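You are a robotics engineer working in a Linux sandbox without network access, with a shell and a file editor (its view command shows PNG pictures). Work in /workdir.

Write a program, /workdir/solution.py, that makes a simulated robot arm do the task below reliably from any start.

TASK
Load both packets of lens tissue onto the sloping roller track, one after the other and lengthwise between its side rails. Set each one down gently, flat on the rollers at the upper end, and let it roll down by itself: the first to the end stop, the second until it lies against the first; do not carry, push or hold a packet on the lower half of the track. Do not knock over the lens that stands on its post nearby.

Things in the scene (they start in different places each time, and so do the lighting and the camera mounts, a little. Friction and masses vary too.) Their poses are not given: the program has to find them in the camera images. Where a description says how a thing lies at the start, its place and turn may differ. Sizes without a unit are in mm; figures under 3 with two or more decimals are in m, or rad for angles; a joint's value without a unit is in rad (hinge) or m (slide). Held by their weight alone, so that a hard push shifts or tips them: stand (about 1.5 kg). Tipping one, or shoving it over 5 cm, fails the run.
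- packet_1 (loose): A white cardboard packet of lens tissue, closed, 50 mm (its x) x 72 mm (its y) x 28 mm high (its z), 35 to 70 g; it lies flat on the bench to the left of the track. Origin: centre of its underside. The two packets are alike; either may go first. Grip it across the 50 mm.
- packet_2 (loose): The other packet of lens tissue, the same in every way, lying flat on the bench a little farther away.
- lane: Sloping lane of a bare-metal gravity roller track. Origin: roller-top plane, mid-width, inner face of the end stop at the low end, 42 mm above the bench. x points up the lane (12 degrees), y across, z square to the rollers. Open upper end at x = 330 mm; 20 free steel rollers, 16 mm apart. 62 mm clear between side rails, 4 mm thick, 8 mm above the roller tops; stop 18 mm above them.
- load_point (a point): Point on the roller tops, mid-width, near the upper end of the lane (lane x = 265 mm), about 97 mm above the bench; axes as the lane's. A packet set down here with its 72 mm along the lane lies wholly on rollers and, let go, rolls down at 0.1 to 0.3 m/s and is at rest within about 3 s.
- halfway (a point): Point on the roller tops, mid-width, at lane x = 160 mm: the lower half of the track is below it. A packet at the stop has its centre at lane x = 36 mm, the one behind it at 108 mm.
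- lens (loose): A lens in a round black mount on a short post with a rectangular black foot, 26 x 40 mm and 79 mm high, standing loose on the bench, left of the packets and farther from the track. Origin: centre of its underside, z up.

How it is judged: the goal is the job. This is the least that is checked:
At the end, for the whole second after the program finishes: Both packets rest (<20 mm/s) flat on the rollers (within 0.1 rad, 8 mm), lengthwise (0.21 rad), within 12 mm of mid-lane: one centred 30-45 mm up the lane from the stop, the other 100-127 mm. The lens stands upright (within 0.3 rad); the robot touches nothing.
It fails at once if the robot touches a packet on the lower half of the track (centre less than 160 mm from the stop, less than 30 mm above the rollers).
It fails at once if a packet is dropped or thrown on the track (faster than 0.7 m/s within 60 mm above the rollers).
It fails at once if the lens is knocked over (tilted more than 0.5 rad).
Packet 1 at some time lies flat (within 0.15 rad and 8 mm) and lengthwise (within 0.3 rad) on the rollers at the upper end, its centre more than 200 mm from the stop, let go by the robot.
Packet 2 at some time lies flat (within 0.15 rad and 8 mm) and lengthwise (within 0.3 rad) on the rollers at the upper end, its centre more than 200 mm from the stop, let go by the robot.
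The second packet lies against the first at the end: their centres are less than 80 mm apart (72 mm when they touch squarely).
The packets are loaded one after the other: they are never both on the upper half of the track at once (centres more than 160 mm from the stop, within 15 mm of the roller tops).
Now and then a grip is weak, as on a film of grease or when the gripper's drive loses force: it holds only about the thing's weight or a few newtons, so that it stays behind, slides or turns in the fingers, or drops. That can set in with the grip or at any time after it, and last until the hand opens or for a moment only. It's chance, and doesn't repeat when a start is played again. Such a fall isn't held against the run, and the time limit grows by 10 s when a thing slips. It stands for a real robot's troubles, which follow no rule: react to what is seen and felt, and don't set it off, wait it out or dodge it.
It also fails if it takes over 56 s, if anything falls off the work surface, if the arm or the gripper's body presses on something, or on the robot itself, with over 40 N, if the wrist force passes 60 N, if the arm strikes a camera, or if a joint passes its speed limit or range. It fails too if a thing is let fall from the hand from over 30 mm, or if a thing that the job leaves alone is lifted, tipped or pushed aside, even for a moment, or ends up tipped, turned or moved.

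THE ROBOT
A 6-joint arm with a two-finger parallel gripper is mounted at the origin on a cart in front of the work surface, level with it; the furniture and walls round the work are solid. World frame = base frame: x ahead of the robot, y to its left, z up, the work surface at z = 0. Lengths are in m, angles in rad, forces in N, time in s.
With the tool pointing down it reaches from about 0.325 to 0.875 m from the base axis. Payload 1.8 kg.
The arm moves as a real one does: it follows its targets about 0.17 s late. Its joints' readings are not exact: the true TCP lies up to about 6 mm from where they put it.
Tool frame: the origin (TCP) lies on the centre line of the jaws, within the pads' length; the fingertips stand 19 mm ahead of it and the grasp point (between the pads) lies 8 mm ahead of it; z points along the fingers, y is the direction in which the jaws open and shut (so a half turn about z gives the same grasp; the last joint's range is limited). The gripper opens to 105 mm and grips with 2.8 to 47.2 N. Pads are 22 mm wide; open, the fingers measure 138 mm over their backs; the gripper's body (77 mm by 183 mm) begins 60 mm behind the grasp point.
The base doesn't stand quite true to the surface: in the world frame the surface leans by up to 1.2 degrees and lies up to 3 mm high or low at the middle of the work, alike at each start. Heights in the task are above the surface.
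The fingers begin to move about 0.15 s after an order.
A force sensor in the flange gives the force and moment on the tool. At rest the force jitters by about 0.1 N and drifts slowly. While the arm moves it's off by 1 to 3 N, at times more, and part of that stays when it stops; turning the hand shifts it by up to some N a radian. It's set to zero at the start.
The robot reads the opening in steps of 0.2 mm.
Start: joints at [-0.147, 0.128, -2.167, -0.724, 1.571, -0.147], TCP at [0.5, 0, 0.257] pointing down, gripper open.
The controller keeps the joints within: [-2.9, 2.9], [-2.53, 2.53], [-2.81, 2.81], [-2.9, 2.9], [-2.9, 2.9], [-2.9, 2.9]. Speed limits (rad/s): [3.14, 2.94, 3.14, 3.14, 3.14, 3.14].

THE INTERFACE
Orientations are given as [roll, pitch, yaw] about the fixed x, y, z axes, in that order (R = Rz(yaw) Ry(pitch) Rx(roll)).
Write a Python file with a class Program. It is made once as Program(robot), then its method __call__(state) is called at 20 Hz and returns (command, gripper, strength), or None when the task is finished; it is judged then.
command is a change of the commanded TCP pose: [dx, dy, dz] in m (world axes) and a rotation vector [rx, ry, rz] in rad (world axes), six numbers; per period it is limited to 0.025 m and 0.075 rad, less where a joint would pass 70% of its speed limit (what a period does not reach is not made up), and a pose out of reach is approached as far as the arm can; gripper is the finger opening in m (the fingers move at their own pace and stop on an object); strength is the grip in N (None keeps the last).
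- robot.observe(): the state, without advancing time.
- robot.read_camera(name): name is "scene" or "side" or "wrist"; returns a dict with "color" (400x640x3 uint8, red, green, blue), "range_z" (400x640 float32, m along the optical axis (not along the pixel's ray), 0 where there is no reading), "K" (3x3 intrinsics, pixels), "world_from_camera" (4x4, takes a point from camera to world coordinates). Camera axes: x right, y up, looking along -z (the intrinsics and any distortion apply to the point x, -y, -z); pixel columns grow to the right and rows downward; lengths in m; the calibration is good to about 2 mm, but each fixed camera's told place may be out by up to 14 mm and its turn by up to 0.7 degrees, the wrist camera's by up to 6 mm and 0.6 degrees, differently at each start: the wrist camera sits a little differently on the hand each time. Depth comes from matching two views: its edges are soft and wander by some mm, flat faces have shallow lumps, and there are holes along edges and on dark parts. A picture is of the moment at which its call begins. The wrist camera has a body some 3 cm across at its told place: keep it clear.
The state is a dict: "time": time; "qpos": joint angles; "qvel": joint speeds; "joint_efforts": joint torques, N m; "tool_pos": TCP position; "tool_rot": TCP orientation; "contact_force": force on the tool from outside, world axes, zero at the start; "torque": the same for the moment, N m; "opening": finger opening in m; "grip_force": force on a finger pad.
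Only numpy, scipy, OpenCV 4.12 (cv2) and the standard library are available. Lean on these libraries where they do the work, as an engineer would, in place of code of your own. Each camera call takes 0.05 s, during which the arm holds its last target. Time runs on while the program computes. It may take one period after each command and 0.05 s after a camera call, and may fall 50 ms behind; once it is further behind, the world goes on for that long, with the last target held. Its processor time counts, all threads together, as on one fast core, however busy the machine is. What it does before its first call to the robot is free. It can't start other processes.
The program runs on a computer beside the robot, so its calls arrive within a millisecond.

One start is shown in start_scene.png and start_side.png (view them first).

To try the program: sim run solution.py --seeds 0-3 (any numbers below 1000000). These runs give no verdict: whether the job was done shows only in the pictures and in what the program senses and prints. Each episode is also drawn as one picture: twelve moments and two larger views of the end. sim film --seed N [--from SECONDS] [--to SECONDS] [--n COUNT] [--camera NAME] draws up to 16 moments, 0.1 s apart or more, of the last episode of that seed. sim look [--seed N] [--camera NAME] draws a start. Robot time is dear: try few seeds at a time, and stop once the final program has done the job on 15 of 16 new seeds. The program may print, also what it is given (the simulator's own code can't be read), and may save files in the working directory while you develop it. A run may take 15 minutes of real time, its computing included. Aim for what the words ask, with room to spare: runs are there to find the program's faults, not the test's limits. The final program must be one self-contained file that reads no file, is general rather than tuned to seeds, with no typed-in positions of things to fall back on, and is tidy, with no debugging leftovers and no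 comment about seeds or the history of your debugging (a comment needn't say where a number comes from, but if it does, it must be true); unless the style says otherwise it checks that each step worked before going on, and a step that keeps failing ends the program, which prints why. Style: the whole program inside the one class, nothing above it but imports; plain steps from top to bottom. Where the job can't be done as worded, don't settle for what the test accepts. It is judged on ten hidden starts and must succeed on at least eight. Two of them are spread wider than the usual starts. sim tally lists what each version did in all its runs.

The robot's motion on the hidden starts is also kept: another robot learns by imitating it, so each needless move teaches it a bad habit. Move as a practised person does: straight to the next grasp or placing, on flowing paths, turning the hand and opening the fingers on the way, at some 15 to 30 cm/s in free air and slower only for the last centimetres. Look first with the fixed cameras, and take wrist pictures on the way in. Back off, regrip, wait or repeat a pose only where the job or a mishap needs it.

View /workdir/start_scene.png

View /workdir/start_side.png

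```bash
cd /workdir; ls -la; sim --help; sim run --help; sim look --help; sim film --help; python3 -c "import numpy, scipy, cv2; print(numpy.__version__, scipy.__version__, cv2.__version__)"; nproc
```

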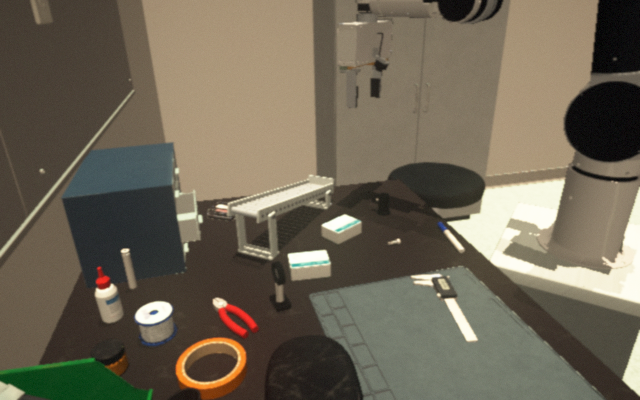

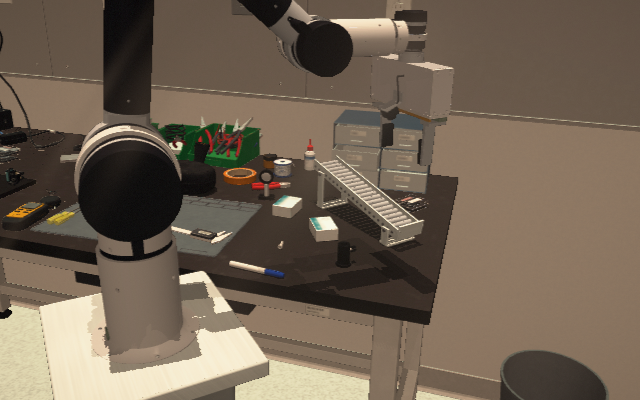

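```text
total 712
drwxr-xr-x  3 agent agent   4096 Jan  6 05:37 .
drwxr-xr-x 23 root  root    4096 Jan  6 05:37 ..
drwxr-xr-x  2 agent agent   4096 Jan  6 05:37 pics
-rw-r--r--  1 agent agent 386019 Jan  1  1970 start_scene.png
-rw-r--r--  1 agent agent 324175 Jan  1  1970 start_side.png
usage: sim [-h] {run,look,film,tally} ...

positional arguments:
  {run,look,film,tally}

options:
  -h, --help            show this help message and exit
usage: sim run [-h] [--seeds SEEDS] [--film] program

positional arguments:
  program

options:
  -h, --help     show this help message and exit
  --seeds SEEDS
  --film
usage: sim look [-h] [--seed SEED] [--camera CAMERA]

options:
  -h, --help       show this help message and exit
  --seed SEED
  --camera CAMERA
usage: sim film [-h] [--seed SEED] [--from START] [--to STOP] [--n N]
                [--camera CAMERA]

options:
  -h, --help       show this help message and exit
  --seed SEED
  --from START
  --to STOP
  --n N
  --camera CAMERA
2.3.5 1.16.1 4.12.0
4
```

```bash
cd /workdir; mkdir -p dev; cat > dev/probe.py <<'E'
import numpy as np, pickle, os, glob
class Program:
    def __init__(s, robot):
        s.r=robot
    def __call__(s, st):
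        d={n:s.r.read_camera(n) for n in ("scene","side","wrist")}
        d['st']=st
        k=len(glob.glob('/workdir/dev/start_*.pkl'))
        pickle.dump(d,open('/workdir/dev/start_%d.pkl'%k,'wb'))
        print(k,st)
        for n in ("scene","side","wrist"): print(n,d[n]['K'],d[n]['world_from_camera'], d[n].keys())
        return None
E
sim run dev/probe.py --seeds 0-0; ls dev pics; sim tally
```

```text
seed 0: ran (1.45 s)
  peaks (forces smoothed over 0.04 s; joint_speed as a share of its limit): {'wrist_N': 0.01, 'joint_speed': 0.0}
  printed:
    0 {'time': 0.0, 'qpos': array([-0.1467148 ,  0.12880506, -2.16785927, -0.72373644,  1.57080429,
           -0.14673861]), 'qvel': array([ 0.00181815, -0.00108735, -0.00378666, -0.0015999 , -0.00311843,
           -0.00017837]), 'joint_efforts': array([  0.04332877, -16.75675765,  12.62413718,  -3.32907779,
            -0.01733827,   0.01969282]), 'tool_pos': array([4.99484733e-01, 8.32795773e-05, 2.56597220e-01]), 'tool_rot': array([-3.14127311e+00,  2.10749225e-03,  2.41391206e-05]), 'contact_force': array([0., 0., 0.]), 'torque': array([-6.93017145e-05, -9.75097264e-04,  5.89846476e-04]), 'grip_force': 0.0, 'opening': 0.105324}
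    scene [[443.80651604   0.         317.90125909]
     [  0.         443.80651604 198.62058191]
     [  0.           0.           1.        ]] [[-0.8589822   0.18698015 -0.47664242  0.01484268]
     [-0.5106674  -0.38013191  0.77117996  0.92039373]
     [-0.03699165  0.90583561  0.42201121  0.46391262]
     [ 0.          0.          0.          1.        ]] dict_keys(['color', 'range_z', 'K', 'world_from_camera'])
    side [[574.73517569   0.         317.75916404]
     [  0.         574.73517569 192.47174067]
     [  0.           0.           1.        ]] [[ 0.8667369   0.17696413 -0.46631625 -0.1486964 ]
     [-0.4984681   0.27505008 -0.82211739 -0.84551127]
     [-0.01722497  0.94500325  0.32660703  0.51262538]
     [ 0.          0.          0.          1.        ]] dict_keys(['color', 'range_z', 'K', 'world_from_camera'])
    wrist [[336.72642774   0.         322.08452392]
     [  0.         336.72642774 197.37559922]
     [  0.           0.           1.        ]] [[ 1.64775949e-03  9.63916641e-01  2.66199163e-01  5.70716994e-01]
     [-9.99998633e-01  1.55097835e-03  5.73793671e-04  2.16386606e-02]
     [ 1.40220128e-04 -2.66199745e-01  9.63917878e-01  3.91716435e-01]
     [ 0.00000000e+00  0.00000000e+00  0.00000000e+00  1.00000000e+00]] dict_keys(['color', 'range_z', 'K', 'world_from_camera'])
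1 run
dev:
probe.py
start_0.pkl

pics:
version 1, dev/probe.py: 1 runs, on seeds 0; peak wrist force 0 N, highest fall 0 mm, largest shift of a thing to be left alone 0 mm
The program as it stands hasn't run.
```

```bash
cd /workdir; sim run dev/probe.py --seeds 1-7 | grep seed; python3 -c "import matplotlib; print(matplotlib.__version__)"; cat > dev/view.py <<'E'
import numpy as np, pickle, cv2, sys
def cloud(d):
    K=d['K'];T=d['world_from_camera'];z=d['range_z']
    v,u=np.mgrid[:400,:640]
    p=np.stack([(u-K[0,2])/K[0,0]*z,-(v-K[1,2])/K[1,1]*z,-z],-1)
    return p@T[:3,:3].T+T[:3,3], z>0
if __name__=='__main__':
  rows=[]
  for k in range(8):
    d=pickle.load(open(f'dev/start_{k}.pkl','rb'))
    rows.append(np.hstack([d[n]['color'][...,::-1] for n in ('scene','side','wrist')]))
  cv2.imwrite('pics/a.png',np.vstack(rows[:4]));cv2.imwrite('pics/b.png',np.vstack(rows[4:]))
E
python3 dev/view.py
```

View /workdir/pics/a.png

View /workdir/pics/b.png

```text
seed 1: ran (1.45 s)
seed 2: ran (1.45 s)
seed 3: ran (1.45 s)
seed 4: ran (1.45 s)
seed 5: ran (1.45 s)
seed 6: ran (1.45 s)
seed 7: ran (1.45 s)
Traceback (most recent call last):
  File "<string>", line 1, in <module>
    import matplotlib; print(matplotlib.__version__)
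    ^^^^^^^^^^^^^^^^^
ModuleNotFoundError: No module named 'matplotlib'
```

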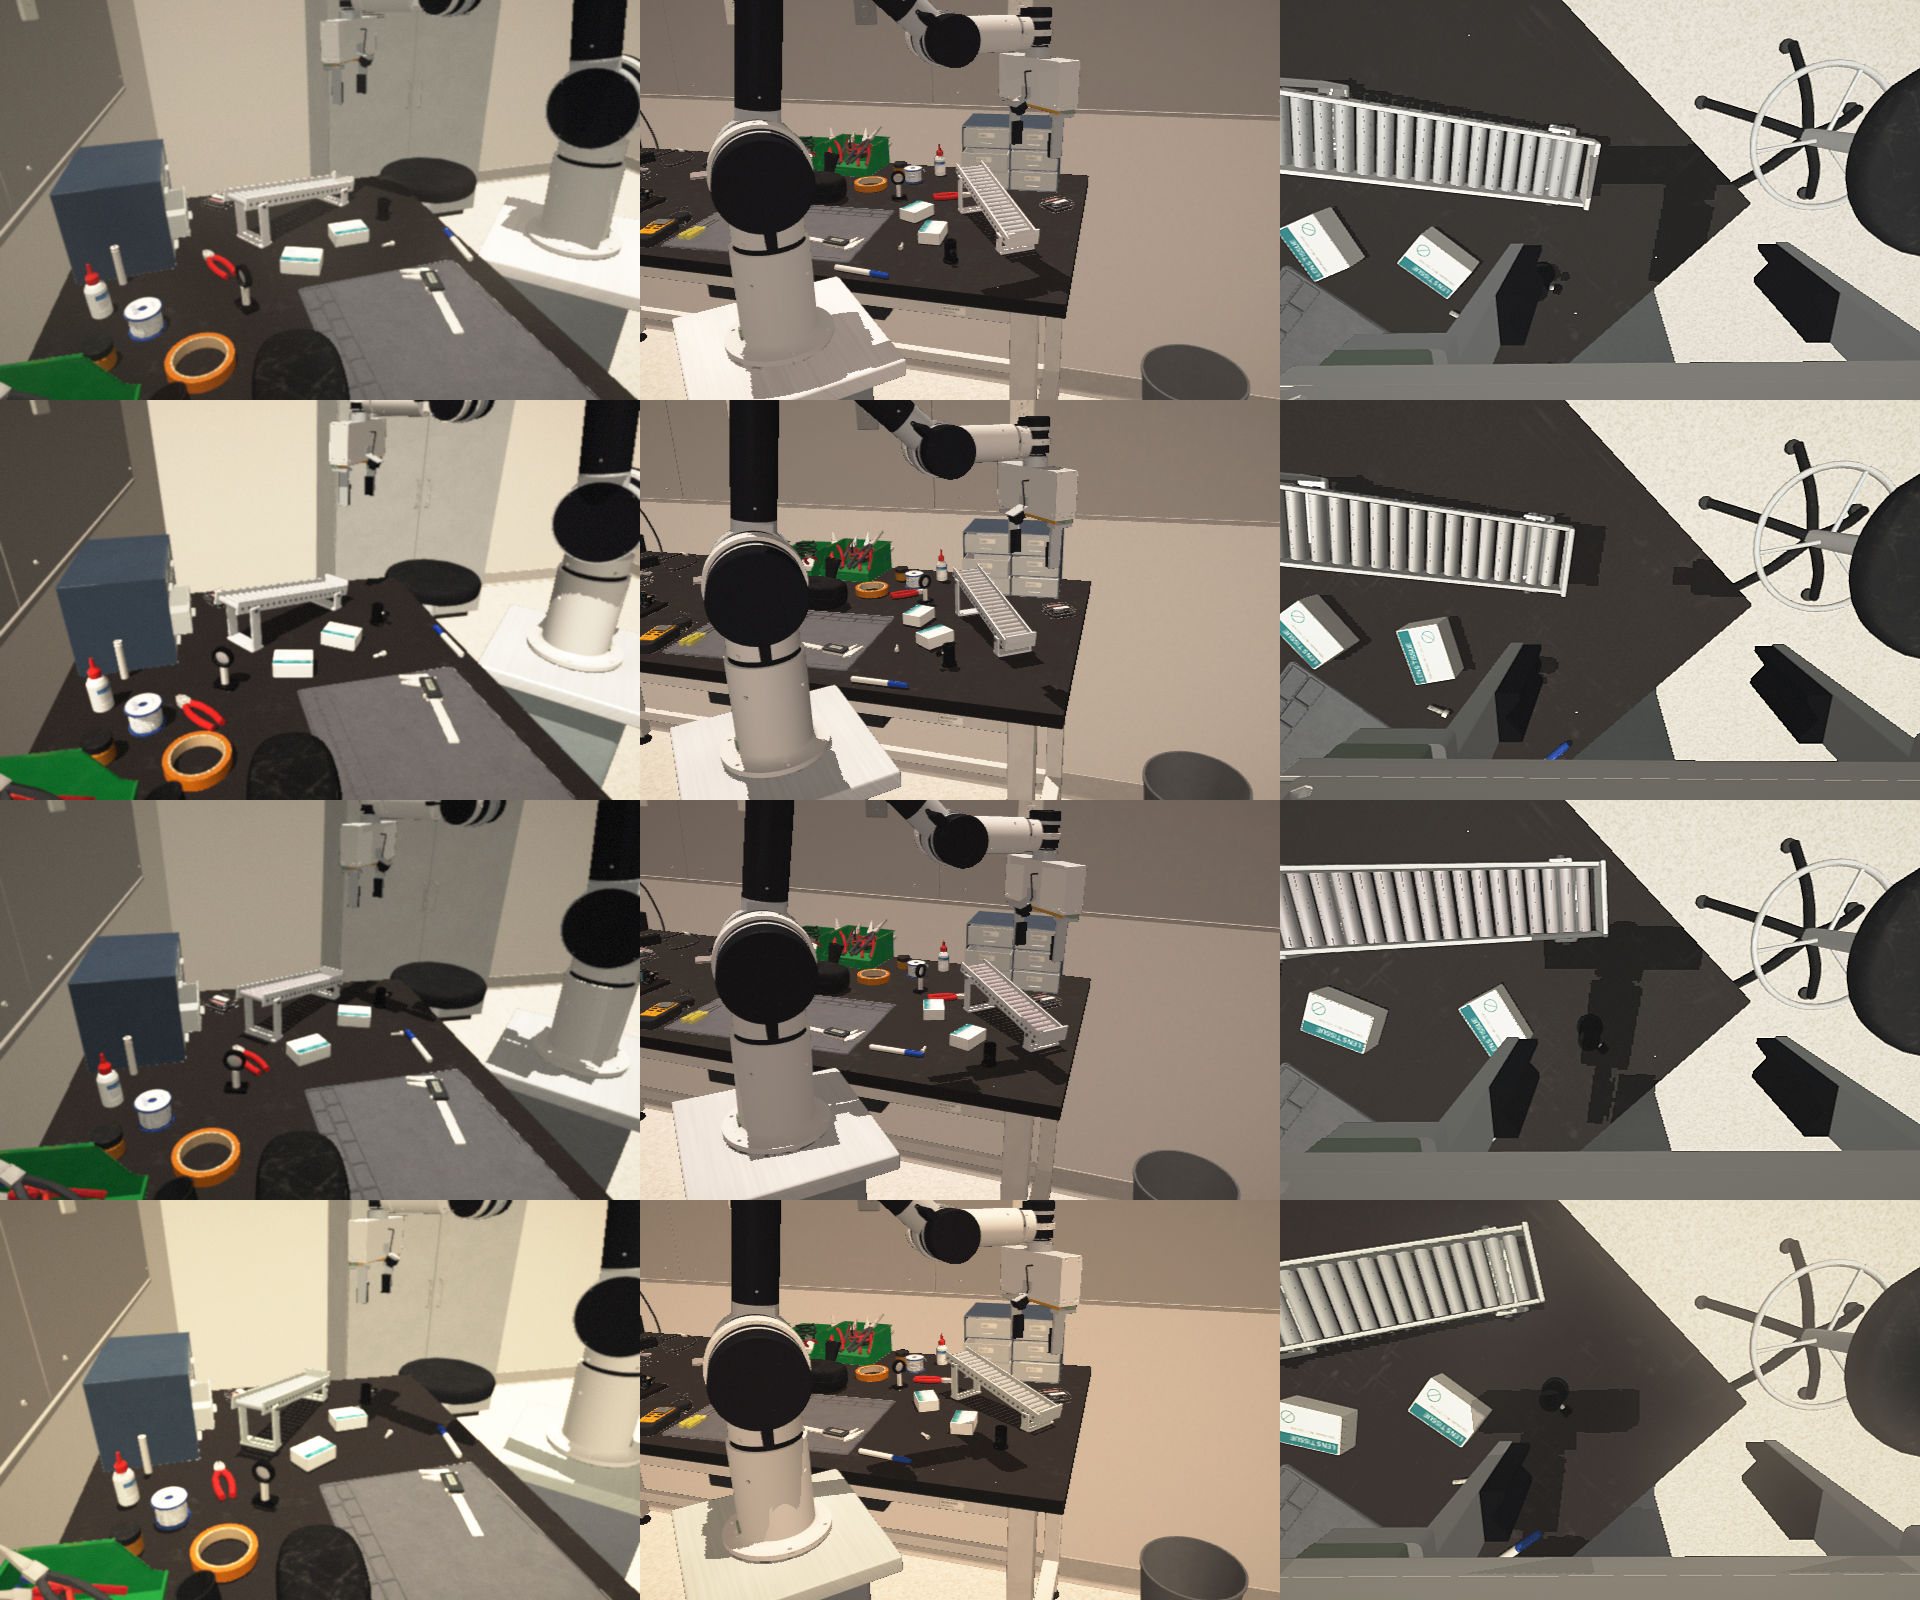

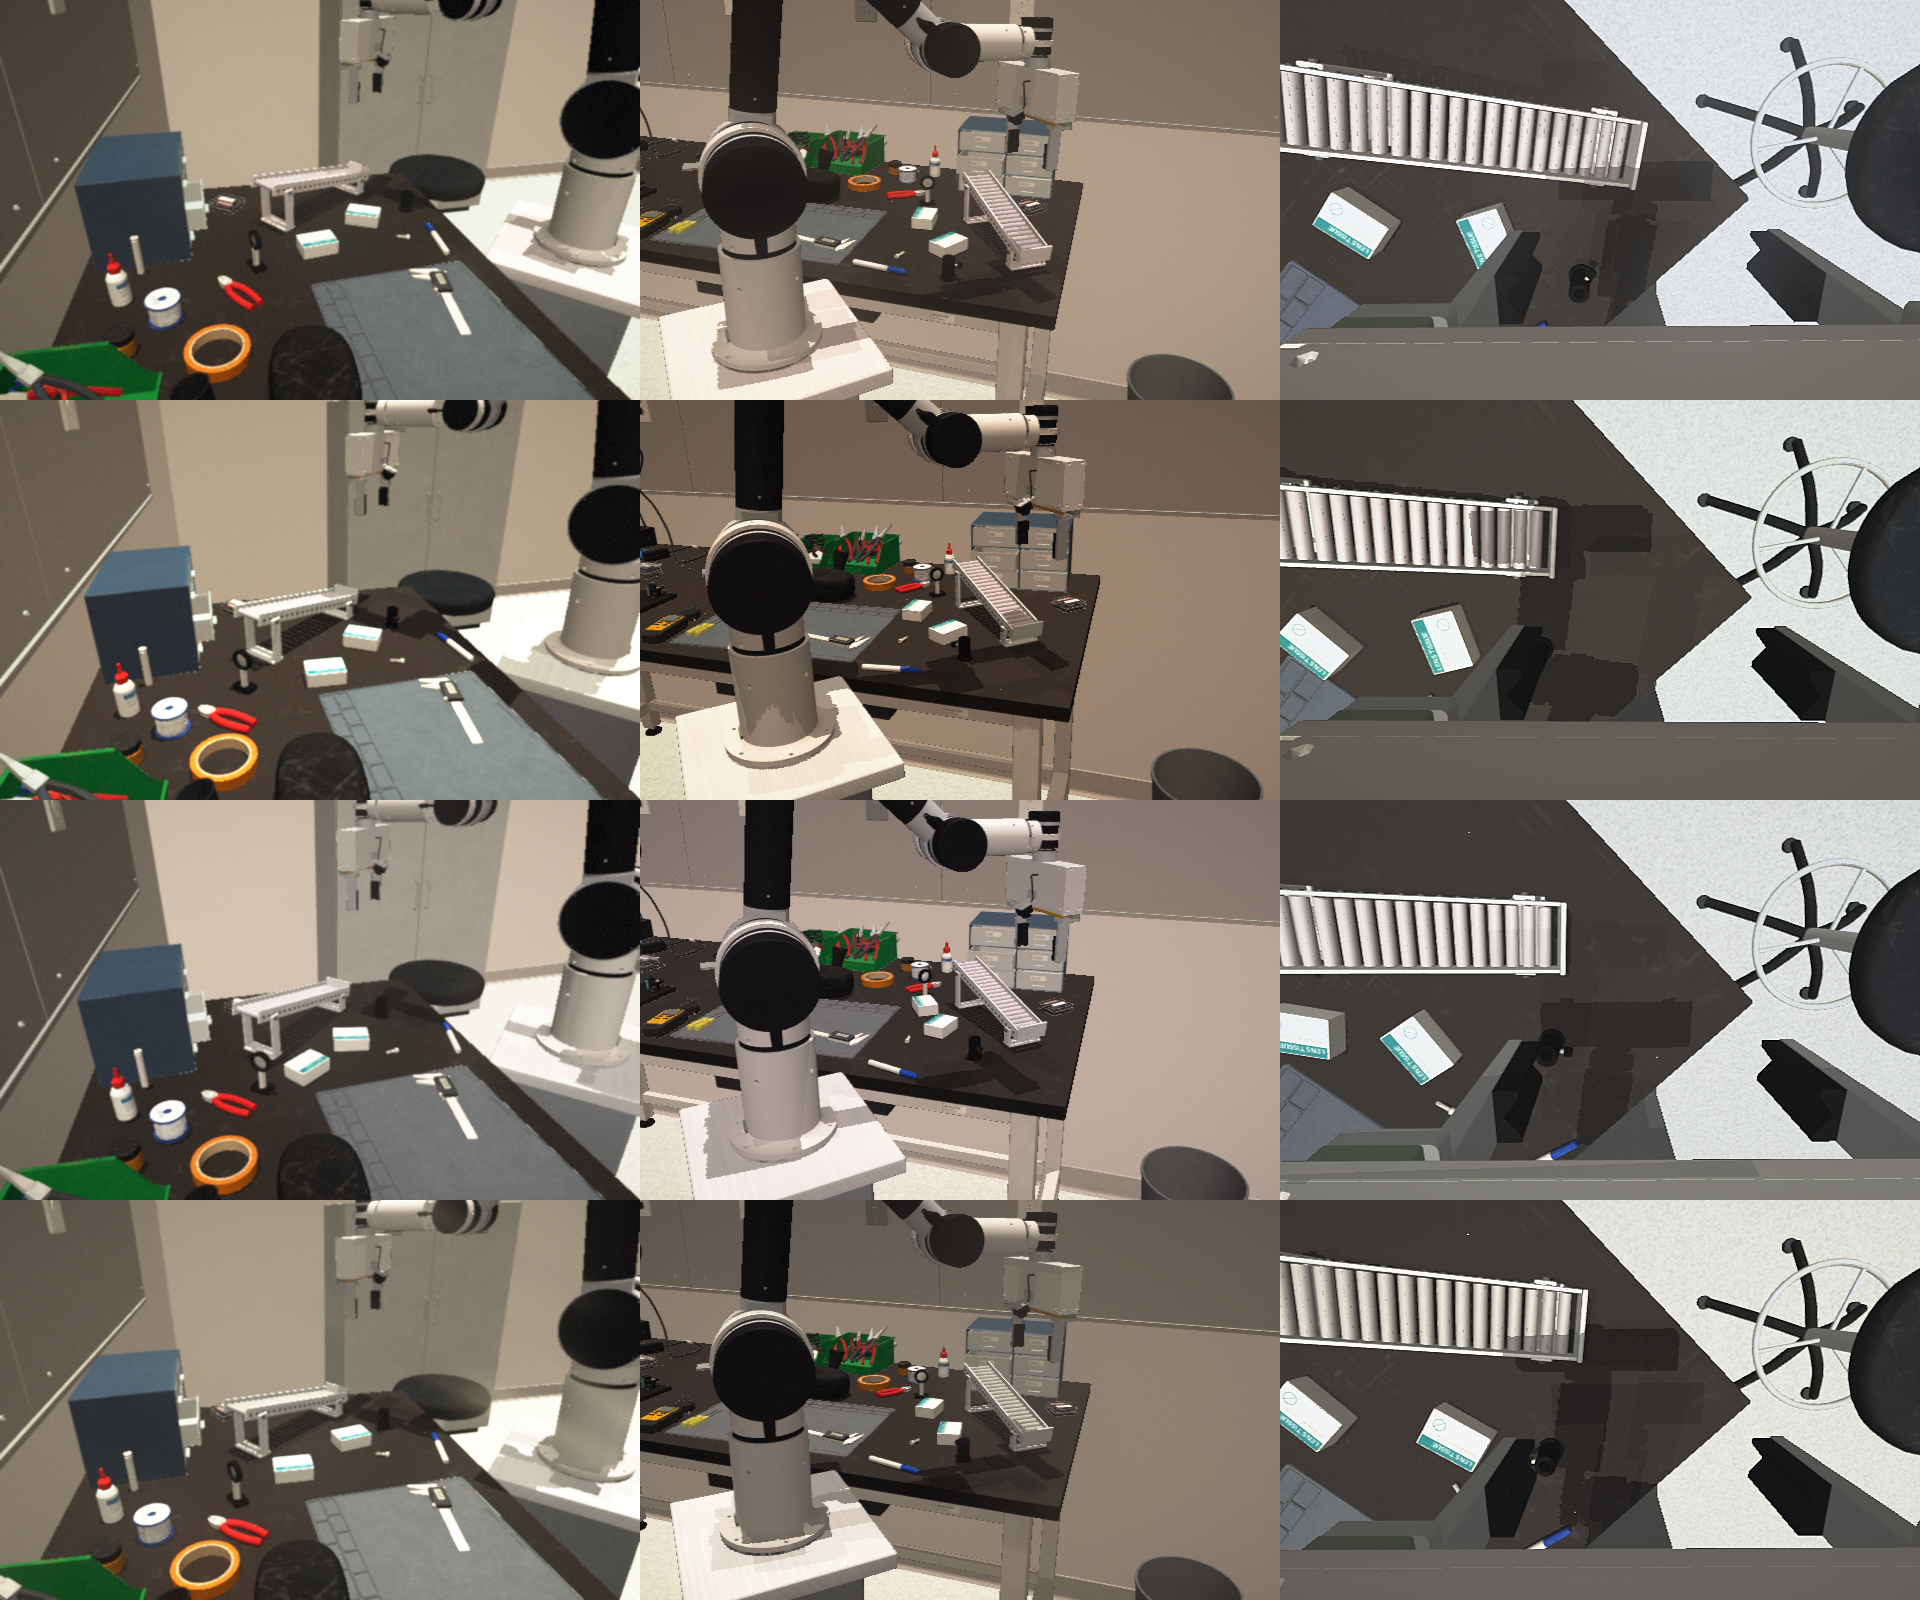

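```bash
cd /workdir; cat > dev/hm.py <<'E'
import numpy as np, pickle, cv2, sys
from view import cloud
def hmap(P,ok,col=None,res=0.001,x0=0.3,x1=0.9,y0=-0.15,y1=0.5,zmax=0.13):
    p=P[ok]; c=col[ok]
    m=(p[:,0]>x0)&(p[:,0]<x1)&(p[:,1]>y0)&(p[:,1]<y1)&(p[:,2]>-0.03)&(p[:,2]<0.2)
    p=p[m];c=c[m];o=np.argsort(p[:,2]);p=p[o];c=c[o]
    H=int((x1-x0)/res)+1;W=int((y1-y0)/res)+1
    img=np.zeros((H,W,3),np.uint8)
    cm=cv2.applyColorMap(np.clip((p[:,2]+0.01)/(zmax+0.01)*255,0,255).astype(np.uint8)[:,None],cv2.COLORMAP_TURBO)[:,0]
    r=((x1-p[:,0])/res).astype(int);q=((y1-p[:,1])/res).astype(int)
    for a in (0,1):
      for b in (0,1): img[np.clip(r+a,0,H-1),np.clip(q+b,0,W-1)]=cm
    return img
if __name__=='__main__':
  rows=[]
  for k in (0,3):
    d=pickle.load(open(f'dev/start_{k}.pkl','rb'))
    rows.append(np.hstack([hmap(*cloud(d[n]),d[n]['color']) for n in ('scene','side','wrist')]))
  cv2.imwrite('pics/a.png',np.vstack(rows))
  rows=[]
  for k in (0,3):
    d=pickle.load(open(f'dev/start_{k}.pkl','rb'))
    r=[]
    for n in ('scene','side','wrist'):
        P,ok=cloud(d[n]); im=cv2.applyColorMap(np.clip((P[...,2]+0.01)/0.14*255,0,255).astype(np.uint8),cv2.COLORMAP_TURBO); im[~ok]=0; r.append(im)
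    rows.append(np.hstack(r))
  cv2.imwrite('pics/b.png',np.vstack(rows))
E
python3 dev/hm.py
```

View /workdir/pics/a.png

View /workdir/pics/b.png

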